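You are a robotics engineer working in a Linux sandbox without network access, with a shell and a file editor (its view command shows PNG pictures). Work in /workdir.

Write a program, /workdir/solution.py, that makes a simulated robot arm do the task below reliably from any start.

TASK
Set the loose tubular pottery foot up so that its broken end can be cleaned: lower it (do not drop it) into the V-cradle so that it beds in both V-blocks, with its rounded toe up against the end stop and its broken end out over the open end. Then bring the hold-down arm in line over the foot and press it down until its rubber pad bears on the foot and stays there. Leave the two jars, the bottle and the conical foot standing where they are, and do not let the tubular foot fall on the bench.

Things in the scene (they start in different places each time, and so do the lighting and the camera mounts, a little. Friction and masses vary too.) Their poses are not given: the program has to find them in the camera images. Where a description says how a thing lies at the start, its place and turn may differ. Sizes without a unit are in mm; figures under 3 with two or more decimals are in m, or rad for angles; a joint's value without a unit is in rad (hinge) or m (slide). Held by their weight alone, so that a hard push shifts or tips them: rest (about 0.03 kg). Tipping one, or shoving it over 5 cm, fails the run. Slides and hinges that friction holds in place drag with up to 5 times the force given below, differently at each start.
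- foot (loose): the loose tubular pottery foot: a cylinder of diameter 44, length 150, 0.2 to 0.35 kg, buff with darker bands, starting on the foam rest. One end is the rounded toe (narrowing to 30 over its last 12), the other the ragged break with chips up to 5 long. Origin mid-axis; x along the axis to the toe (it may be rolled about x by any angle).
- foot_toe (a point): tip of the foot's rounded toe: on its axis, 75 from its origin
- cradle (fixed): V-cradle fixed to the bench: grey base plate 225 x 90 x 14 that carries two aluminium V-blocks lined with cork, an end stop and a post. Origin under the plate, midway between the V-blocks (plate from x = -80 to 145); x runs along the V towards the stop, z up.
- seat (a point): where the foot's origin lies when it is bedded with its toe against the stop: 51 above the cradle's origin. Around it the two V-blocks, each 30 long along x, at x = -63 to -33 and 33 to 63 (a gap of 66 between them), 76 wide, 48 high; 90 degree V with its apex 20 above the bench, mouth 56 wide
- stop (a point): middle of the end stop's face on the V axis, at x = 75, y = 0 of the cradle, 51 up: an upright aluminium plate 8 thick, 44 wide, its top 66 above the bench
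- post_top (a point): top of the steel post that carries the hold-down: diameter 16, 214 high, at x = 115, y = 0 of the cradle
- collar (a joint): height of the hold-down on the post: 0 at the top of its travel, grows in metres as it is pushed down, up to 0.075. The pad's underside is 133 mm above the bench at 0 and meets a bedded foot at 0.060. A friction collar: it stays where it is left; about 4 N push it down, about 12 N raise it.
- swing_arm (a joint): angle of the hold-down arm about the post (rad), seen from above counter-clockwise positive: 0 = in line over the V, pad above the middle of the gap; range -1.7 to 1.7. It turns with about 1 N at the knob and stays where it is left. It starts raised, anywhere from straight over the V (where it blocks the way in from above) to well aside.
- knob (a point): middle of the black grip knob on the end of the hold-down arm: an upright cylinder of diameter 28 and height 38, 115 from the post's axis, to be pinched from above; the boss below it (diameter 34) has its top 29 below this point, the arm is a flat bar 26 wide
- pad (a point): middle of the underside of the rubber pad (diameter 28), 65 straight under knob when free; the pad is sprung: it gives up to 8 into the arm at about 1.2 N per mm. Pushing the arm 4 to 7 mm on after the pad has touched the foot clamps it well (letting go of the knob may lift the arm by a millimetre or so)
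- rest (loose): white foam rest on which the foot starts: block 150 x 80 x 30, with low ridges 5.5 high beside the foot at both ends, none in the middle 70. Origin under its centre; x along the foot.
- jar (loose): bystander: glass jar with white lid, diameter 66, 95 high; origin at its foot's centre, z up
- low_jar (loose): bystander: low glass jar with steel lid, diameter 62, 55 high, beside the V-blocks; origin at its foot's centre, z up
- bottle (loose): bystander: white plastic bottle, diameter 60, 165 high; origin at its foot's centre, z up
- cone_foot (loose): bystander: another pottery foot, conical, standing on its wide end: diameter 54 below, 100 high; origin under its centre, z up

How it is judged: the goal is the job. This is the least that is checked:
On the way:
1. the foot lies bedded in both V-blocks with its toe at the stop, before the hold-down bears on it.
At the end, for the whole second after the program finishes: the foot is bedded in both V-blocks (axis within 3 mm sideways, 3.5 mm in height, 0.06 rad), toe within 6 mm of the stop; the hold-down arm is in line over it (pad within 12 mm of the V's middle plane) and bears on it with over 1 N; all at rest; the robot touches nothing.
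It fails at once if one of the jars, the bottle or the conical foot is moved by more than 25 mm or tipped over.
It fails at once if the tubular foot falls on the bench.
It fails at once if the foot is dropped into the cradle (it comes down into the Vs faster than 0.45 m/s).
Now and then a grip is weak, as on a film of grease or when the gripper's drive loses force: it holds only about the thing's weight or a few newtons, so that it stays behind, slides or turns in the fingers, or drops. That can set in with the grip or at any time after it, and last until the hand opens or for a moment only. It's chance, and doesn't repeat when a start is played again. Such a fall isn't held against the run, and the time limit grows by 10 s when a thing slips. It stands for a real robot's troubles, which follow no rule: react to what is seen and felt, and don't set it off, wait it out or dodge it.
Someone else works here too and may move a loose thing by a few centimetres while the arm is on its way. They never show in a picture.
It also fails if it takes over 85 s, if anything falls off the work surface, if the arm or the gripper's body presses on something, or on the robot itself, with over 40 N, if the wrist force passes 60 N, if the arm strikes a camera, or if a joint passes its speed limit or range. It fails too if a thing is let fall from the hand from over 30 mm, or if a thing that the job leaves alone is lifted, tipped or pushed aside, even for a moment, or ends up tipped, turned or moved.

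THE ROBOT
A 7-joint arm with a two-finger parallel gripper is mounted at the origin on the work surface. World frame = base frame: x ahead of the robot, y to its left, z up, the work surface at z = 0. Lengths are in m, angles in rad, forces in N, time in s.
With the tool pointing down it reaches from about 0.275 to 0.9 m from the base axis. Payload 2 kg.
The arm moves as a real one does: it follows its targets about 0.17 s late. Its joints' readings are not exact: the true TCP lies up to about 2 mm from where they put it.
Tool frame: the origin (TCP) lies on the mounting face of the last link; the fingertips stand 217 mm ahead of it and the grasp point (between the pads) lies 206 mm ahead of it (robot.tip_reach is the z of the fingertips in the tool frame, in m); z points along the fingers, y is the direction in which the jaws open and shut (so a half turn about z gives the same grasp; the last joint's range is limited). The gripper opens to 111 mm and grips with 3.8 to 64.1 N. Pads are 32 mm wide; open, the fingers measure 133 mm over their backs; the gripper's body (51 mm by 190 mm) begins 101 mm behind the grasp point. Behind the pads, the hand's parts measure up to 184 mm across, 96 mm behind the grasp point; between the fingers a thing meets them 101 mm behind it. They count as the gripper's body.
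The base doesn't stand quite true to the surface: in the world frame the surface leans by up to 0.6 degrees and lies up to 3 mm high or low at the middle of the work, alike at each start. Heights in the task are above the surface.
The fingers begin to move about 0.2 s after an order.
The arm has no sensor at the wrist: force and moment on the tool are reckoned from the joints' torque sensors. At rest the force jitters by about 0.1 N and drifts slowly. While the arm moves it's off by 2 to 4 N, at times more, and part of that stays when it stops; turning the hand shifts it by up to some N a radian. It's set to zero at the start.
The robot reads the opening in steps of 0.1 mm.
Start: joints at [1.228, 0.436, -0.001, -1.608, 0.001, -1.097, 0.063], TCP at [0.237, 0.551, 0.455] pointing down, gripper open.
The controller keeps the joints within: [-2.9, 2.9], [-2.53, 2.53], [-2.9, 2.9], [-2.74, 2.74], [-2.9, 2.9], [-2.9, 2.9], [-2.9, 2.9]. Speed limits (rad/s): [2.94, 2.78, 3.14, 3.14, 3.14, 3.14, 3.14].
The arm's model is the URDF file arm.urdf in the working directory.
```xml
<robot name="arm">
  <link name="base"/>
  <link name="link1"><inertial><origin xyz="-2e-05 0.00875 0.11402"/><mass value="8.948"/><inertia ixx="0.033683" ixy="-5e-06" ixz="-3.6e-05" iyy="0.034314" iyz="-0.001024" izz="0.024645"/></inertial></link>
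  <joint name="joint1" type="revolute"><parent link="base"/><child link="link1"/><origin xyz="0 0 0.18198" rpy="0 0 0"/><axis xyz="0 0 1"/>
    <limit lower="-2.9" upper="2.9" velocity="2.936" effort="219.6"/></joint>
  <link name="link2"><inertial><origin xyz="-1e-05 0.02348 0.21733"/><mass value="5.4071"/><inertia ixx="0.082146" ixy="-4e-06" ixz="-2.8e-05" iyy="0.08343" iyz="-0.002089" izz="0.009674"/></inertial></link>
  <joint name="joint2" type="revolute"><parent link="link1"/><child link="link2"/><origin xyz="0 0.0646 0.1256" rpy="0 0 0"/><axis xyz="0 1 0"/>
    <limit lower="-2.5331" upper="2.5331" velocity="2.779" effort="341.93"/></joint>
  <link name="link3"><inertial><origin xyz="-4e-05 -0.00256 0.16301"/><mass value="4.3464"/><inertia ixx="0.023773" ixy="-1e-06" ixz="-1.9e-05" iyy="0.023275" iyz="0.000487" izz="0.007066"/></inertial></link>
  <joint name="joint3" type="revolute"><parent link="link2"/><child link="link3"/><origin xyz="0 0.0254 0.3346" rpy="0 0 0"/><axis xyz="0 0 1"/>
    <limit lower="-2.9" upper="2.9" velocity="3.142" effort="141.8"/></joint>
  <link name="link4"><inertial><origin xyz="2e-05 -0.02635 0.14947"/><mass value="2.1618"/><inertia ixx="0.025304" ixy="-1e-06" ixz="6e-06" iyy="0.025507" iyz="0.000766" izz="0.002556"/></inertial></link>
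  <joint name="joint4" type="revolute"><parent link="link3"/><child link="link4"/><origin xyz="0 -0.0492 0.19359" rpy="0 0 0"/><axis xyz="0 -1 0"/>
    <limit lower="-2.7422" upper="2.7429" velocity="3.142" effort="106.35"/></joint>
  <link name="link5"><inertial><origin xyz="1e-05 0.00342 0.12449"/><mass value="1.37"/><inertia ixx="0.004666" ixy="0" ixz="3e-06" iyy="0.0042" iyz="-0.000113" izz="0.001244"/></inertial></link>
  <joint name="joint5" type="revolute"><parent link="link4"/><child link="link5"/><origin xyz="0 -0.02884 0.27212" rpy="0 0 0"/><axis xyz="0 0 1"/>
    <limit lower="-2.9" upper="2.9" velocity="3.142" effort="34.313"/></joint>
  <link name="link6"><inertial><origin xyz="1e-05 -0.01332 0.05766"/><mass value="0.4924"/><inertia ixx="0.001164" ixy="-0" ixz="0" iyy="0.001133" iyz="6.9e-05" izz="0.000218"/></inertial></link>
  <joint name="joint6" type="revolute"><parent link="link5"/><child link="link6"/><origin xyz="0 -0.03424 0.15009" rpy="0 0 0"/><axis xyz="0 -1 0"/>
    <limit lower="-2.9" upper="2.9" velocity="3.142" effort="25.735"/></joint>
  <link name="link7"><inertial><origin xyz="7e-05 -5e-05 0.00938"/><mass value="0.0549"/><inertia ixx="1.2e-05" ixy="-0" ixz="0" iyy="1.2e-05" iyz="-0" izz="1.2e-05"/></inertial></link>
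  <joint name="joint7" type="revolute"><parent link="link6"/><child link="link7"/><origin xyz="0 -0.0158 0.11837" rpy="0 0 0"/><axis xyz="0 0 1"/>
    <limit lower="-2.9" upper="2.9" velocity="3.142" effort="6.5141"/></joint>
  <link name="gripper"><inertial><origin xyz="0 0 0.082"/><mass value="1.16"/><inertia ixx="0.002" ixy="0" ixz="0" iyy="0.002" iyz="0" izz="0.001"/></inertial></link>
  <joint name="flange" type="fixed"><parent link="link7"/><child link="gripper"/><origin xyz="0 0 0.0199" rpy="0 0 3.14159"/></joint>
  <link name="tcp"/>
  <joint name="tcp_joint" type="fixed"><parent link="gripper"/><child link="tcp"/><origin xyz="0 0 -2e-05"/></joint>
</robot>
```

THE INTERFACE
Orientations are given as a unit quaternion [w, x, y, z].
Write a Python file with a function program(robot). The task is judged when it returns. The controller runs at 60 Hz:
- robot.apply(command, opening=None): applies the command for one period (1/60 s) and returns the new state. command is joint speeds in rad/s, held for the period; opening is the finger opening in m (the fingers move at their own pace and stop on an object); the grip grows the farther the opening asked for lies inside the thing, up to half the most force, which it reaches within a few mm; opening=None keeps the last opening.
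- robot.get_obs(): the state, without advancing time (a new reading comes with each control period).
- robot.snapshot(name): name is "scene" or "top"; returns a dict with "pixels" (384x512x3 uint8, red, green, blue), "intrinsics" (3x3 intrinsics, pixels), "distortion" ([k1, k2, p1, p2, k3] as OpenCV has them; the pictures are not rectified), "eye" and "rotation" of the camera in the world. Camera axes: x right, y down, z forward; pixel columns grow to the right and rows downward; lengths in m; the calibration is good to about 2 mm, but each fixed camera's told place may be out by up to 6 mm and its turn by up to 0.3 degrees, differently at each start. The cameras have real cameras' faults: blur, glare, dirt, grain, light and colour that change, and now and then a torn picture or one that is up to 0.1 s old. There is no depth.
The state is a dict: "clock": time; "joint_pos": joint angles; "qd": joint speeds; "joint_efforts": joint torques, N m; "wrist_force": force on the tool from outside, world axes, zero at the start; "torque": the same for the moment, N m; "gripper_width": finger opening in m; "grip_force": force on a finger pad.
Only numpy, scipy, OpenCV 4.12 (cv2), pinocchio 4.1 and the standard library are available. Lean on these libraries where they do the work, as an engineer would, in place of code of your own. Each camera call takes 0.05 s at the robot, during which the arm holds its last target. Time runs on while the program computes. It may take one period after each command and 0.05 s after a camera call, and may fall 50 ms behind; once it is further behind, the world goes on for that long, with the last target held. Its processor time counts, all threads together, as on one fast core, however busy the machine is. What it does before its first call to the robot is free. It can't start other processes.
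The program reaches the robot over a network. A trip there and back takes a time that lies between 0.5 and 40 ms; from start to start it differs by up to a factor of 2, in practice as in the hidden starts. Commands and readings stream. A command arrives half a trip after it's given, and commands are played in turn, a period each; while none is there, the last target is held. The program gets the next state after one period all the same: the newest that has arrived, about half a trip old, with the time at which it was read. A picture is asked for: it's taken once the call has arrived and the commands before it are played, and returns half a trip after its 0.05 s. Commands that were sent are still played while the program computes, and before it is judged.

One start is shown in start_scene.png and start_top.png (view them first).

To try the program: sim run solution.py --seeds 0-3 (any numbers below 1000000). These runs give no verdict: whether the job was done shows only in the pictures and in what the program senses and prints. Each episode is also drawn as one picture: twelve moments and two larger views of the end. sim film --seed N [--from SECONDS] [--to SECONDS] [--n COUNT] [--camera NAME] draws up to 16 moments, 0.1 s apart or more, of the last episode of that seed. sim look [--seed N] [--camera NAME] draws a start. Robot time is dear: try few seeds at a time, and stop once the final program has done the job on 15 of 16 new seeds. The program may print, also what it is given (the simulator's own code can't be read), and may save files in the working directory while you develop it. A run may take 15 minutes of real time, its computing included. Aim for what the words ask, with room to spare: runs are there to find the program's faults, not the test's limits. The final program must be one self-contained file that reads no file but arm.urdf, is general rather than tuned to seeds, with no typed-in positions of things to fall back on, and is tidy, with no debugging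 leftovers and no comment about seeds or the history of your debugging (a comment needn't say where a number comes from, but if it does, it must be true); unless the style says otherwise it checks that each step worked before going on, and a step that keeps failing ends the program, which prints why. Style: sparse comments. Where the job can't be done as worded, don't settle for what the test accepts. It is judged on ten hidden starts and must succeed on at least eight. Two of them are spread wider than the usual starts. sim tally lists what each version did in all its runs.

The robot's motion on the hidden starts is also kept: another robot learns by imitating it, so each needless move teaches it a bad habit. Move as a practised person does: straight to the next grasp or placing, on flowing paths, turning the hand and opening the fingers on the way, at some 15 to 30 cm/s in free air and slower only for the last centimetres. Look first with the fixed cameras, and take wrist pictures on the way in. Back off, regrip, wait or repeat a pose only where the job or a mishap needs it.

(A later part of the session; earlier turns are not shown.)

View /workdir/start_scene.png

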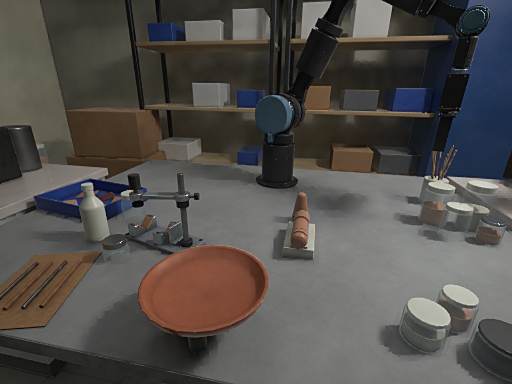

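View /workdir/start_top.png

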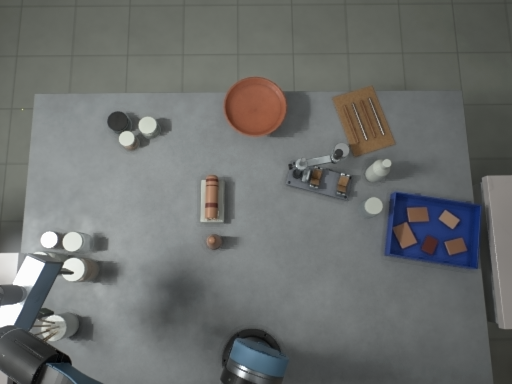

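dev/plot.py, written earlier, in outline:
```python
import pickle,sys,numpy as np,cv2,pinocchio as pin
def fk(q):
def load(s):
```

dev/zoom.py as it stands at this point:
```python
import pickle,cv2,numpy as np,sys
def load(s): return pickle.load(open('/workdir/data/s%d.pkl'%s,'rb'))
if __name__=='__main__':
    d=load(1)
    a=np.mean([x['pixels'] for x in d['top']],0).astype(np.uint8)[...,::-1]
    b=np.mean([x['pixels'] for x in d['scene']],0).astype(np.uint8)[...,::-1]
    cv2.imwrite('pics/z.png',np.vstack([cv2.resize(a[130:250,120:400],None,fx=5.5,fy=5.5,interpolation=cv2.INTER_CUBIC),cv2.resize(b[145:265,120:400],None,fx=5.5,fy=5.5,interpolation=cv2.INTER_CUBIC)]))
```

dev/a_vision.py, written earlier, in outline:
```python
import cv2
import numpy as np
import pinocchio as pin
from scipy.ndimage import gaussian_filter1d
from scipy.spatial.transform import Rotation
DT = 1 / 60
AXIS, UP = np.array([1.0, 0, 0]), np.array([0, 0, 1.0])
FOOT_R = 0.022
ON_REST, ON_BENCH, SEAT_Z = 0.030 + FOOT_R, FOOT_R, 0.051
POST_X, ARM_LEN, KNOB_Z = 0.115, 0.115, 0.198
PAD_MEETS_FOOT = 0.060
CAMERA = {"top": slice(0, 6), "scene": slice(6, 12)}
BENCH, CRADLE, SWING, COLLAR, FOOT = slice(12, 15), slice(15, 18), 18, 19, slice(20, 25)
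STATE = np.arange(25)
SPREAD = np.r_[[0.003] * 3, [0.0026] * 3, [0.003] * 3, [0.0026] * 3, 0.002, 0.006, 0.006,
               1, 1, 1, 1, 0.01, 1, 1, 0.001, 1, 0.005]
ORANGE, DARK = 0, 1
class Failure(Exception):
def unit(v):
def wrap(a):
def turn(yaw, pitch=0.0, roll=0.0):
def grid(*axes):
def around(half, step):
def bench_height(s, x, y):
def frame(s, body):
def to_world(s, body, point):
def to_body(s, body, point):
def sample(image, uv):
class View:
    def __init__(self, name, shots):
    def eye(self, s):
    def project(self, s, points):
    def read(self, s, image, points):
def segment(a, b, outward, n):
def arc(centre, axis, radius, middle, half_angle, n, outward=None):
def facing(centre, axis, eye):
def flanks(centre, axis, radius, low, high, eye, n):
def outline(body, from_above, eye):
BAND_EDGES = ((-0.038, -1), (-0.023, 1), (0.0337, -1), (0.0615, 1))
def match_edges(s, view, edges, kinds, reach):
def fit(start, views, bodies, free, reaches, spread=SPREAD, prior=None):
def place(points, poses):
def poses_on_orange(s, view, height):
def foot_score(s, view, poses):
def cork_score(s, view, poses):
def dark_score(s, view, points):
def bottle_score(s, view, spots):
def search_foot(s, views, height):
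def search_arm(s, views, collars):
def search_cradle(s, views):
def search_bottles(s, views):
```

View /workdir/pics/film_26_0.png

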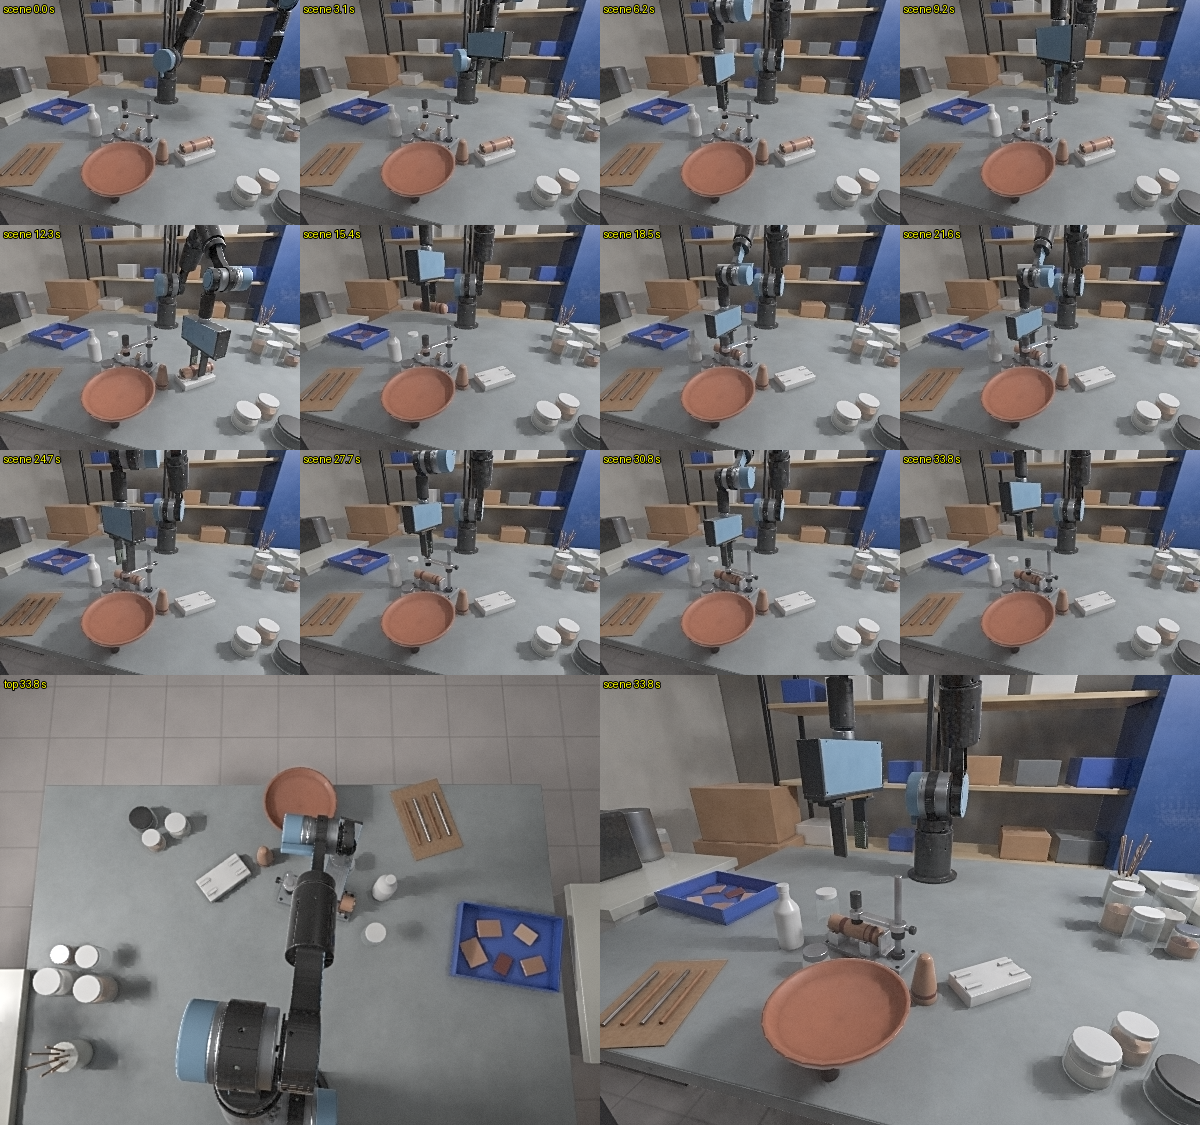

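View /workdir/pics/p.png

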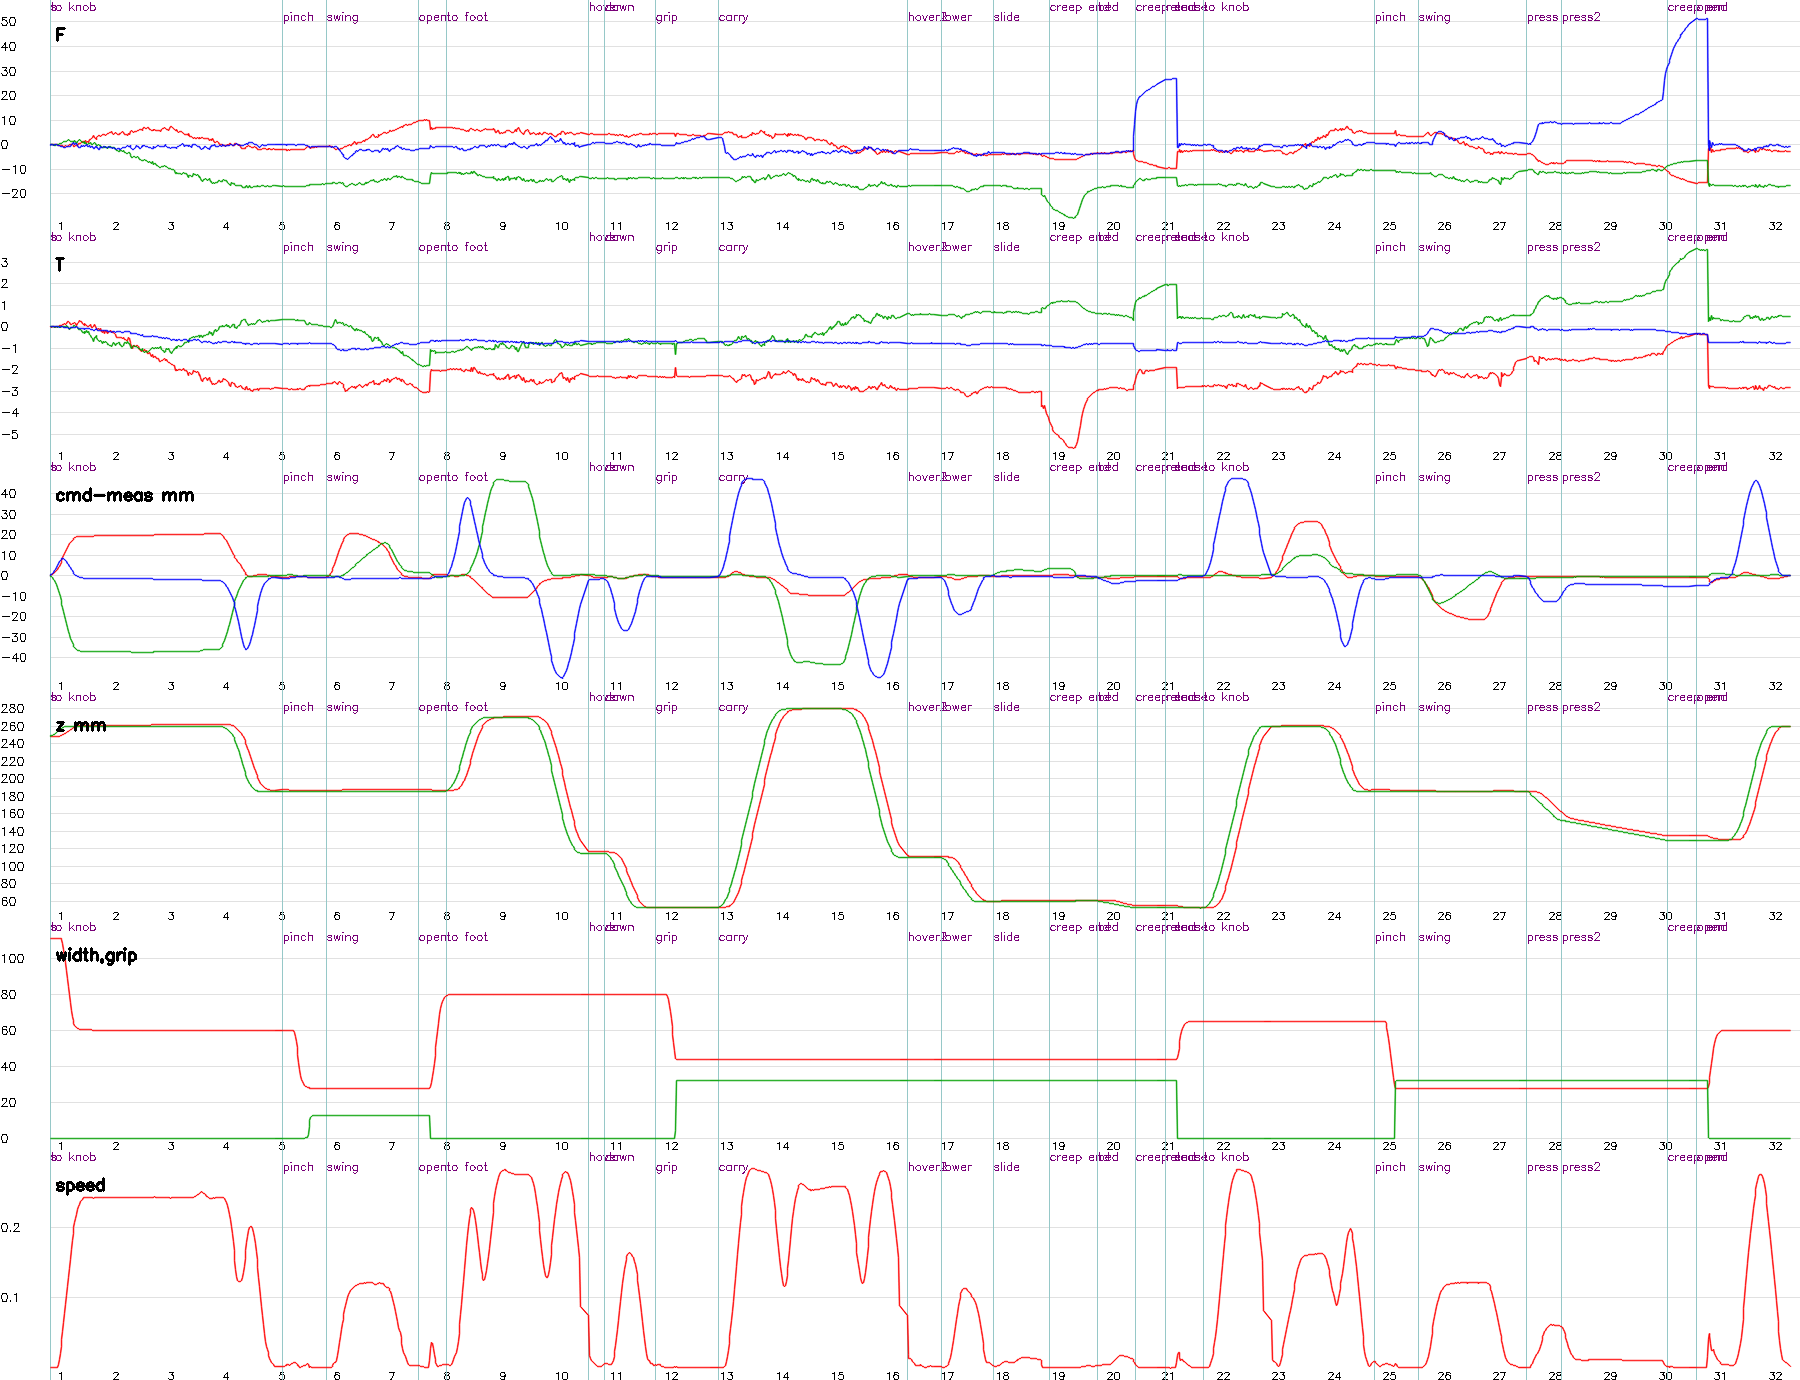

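```bash
cd /workdir; python3 - <<'E'
import sys; sys.path.insert(0,'dev')
from plot import *
ims=[]
for s in (0,1):
    L=load(s); nt={n:i for i,n,_ in L['notes']}; t=L['clock']
    r=[]
    for a,b in ((nt['slide']-20,nt['release']+40),(nt['press']-10,nt['open']+40)):
        r.append(plot(L,[('F',L['wrist_force']-L['wrist_force'][a]),('cmd-meas',np.clip((L['pc']-L['p'])*1e3,-7,7)),('p',np.clip((L['p']-L['p'][b])*1e3,-25,25))],t[a],t[b],W=950,H=280))
    ims.append(np.hstack(r))
cv2.imwrite('pics/p.png',np.vstack(ims))
L=load(0); o=[]
for i,n,k in L['shots'][6:]:
    a=k['pixels'][...,::-1]; a=a[90:270,150:390] if n=='top' else a[90:270,110:350]
    o.append(cv2.resize(a,None,fx=2,fy=2,interpolation=cv2.INTER_CUBIC))
o=o[:16]
cv2.imwrite('pics/z.png',np.vstack([np.hstack(o[i:i+4]) for i in range(0,16,4)]))
E
```

View /workdir/pics/p.png

View /workdir/pics/z.png

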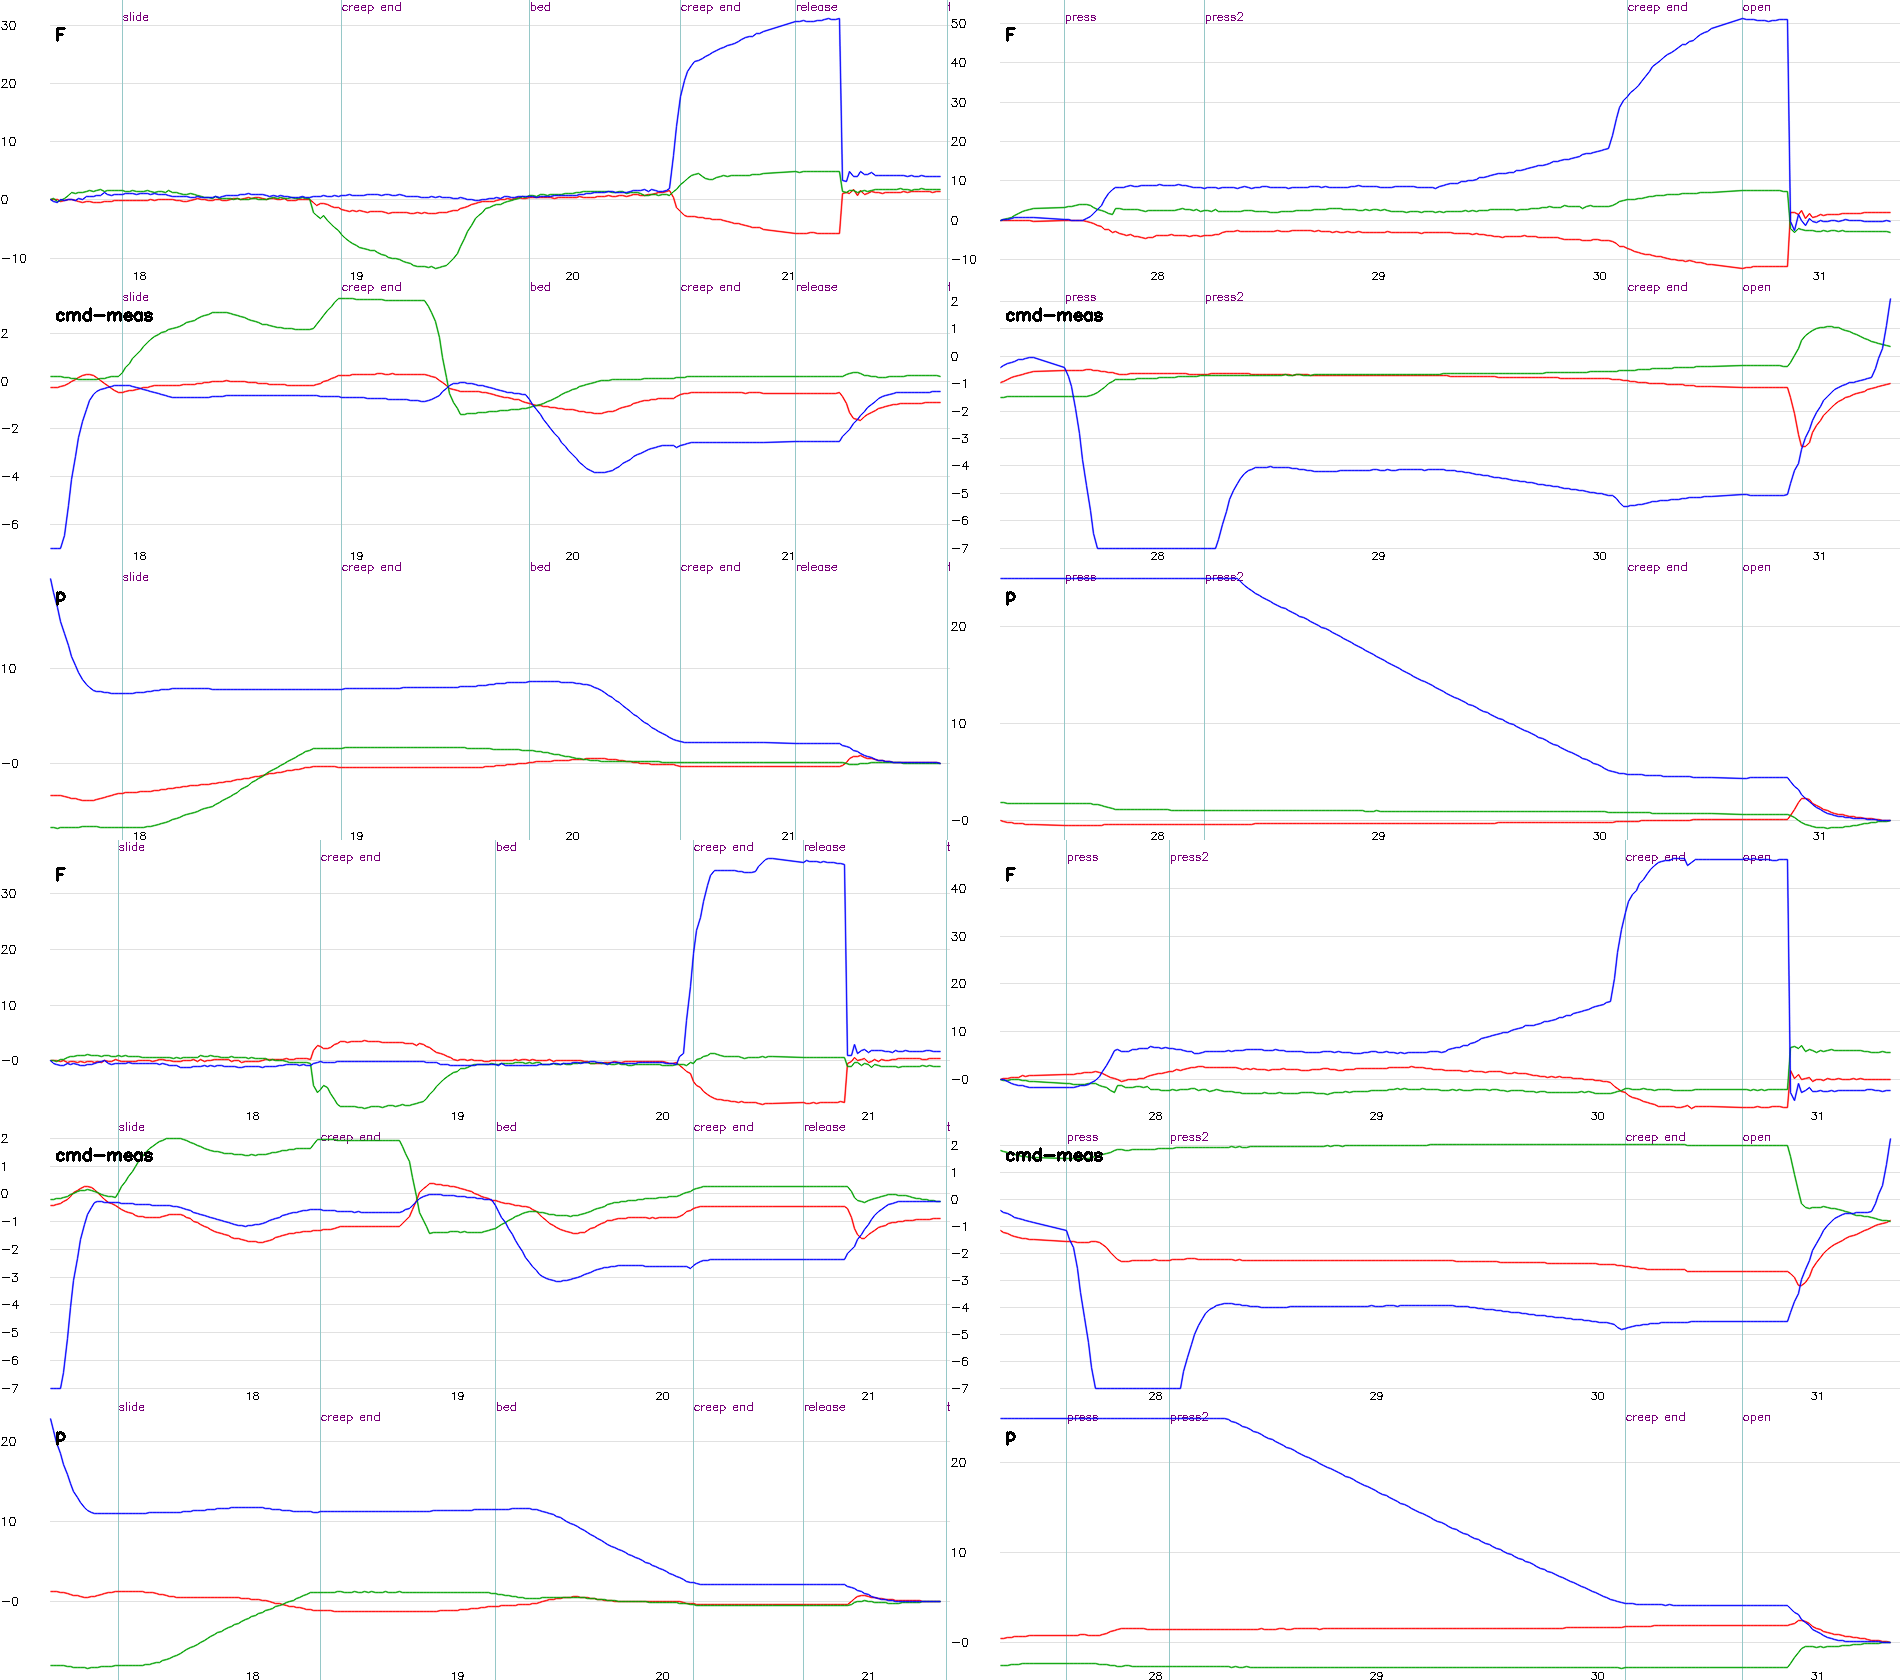

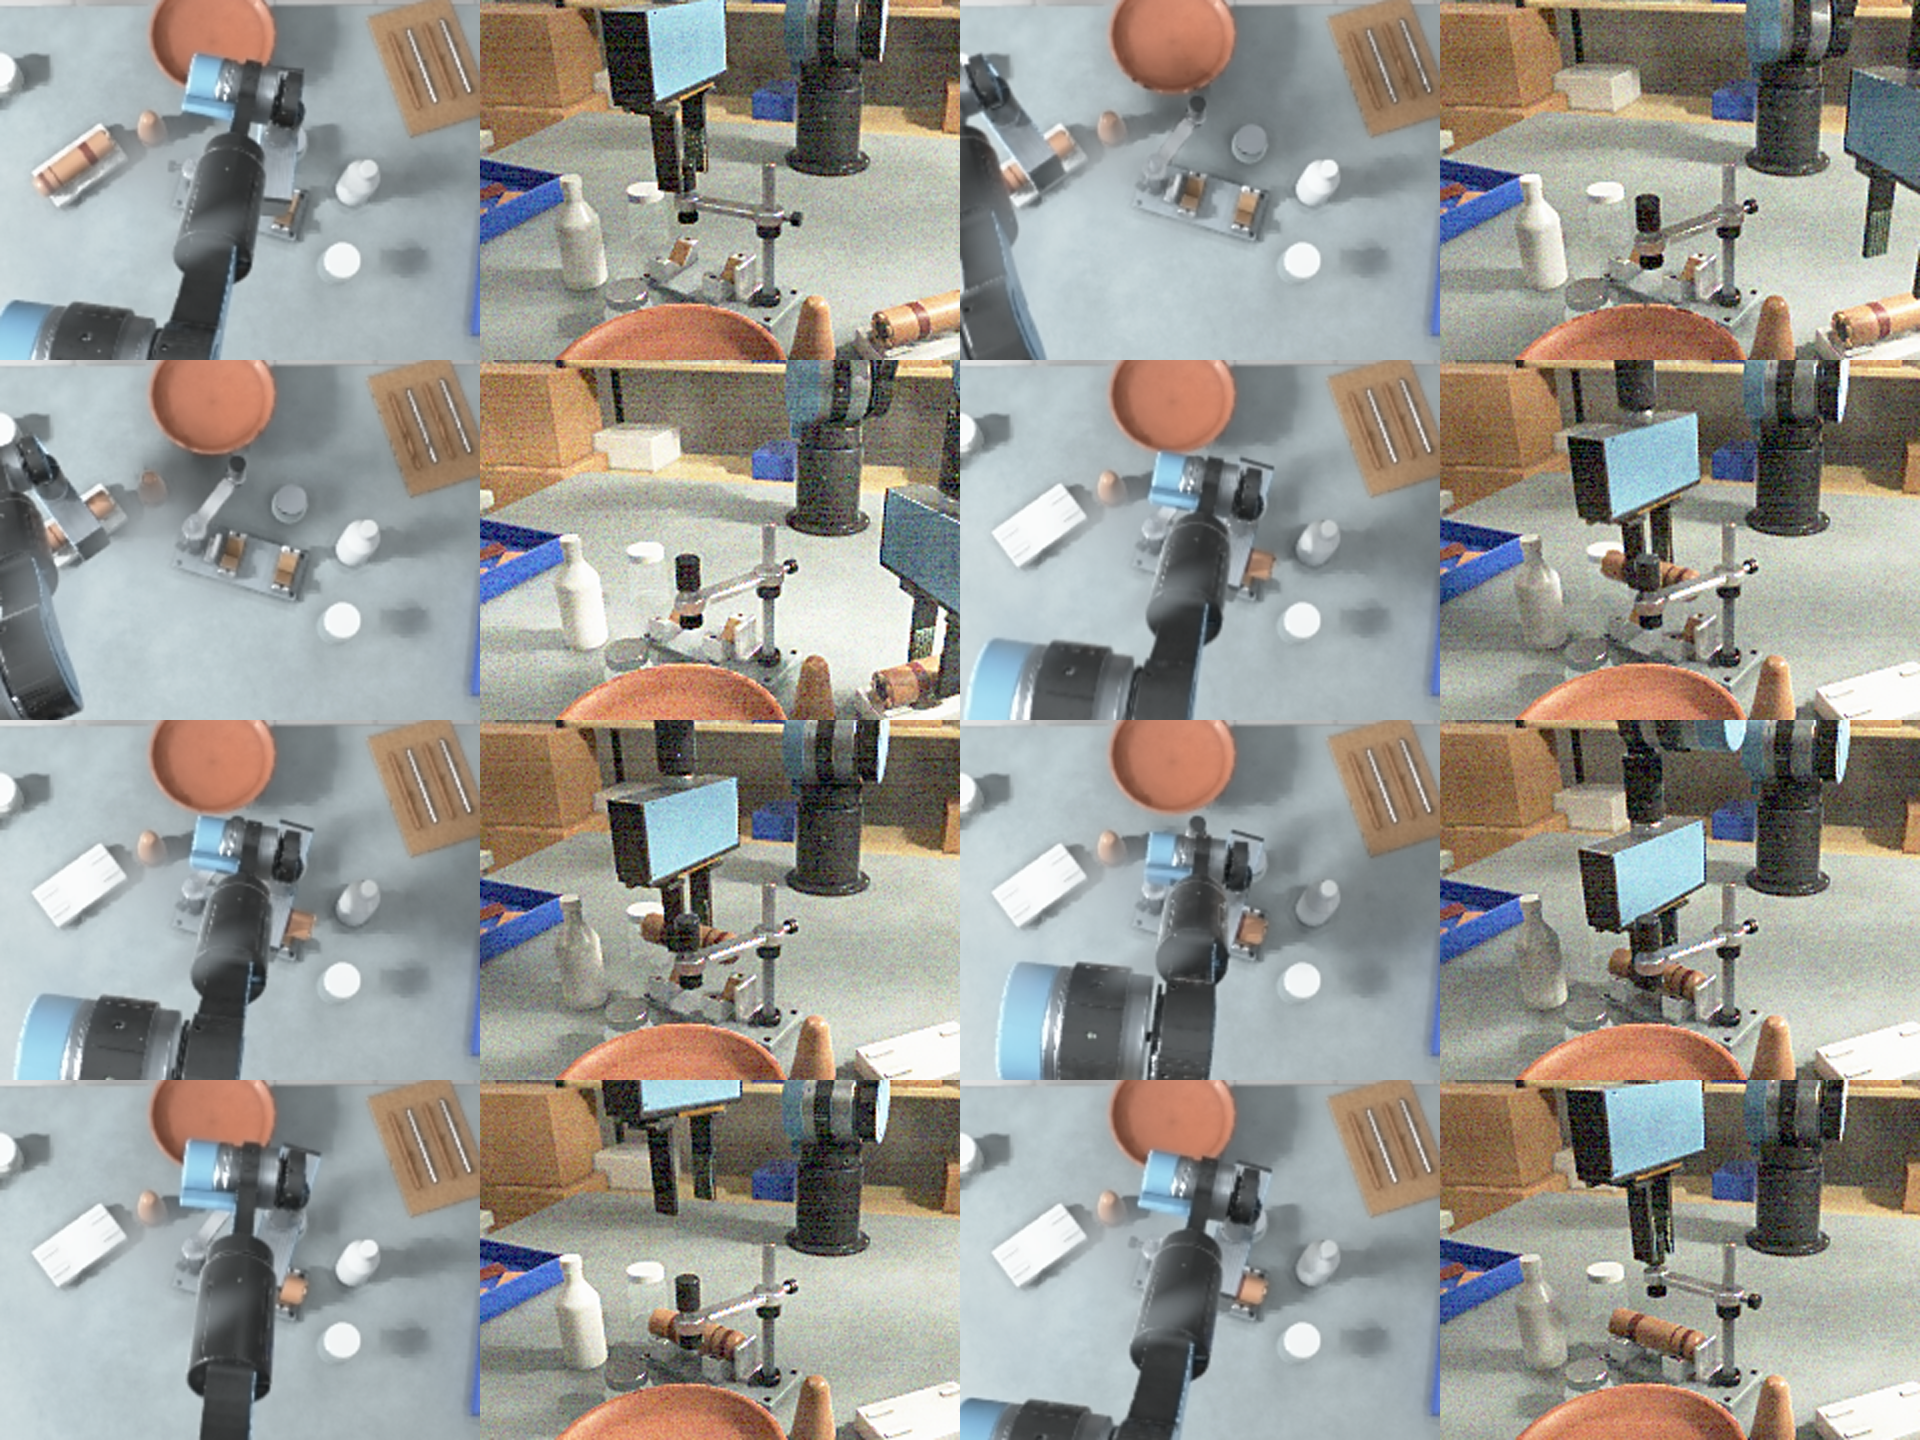

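```bash
cd /workdir; python3 - <<'E'
import sys; sys.path.insert(0,'dev')
from zoom import *
from a_vision import *
d=load(18); V=[View(c,d[c]) for c in CAMERA]; s,_=survey(V)
out=[]
for v,(x,y) in zip(V,((0,210),(372,110))):
    im=cv2.resize(v.pixels[y:y+150,x:x+140,::-1],None,fx=6,fy=6,interpolation=cv2.INTER_CUBIC)
    for P,c in (([.237,.551,.238],(0,0,255)),([.3,.5,.2],(0,255,0)),([.3,.5,0],(0,255,0)),([.3,.6,0],(255,0,0)),([.3,.6,.2],(255,0,0))):
        u=(v.project(s,np.array(P))-[x,y]+.5)*6; cv2.circle(im,tuple(np.int32(u)),5,c,-1)
    out.append(im)
cv2.imwrite('pics/z.png',np.hstack(out))
E
```

View /workdir/pics/z.png

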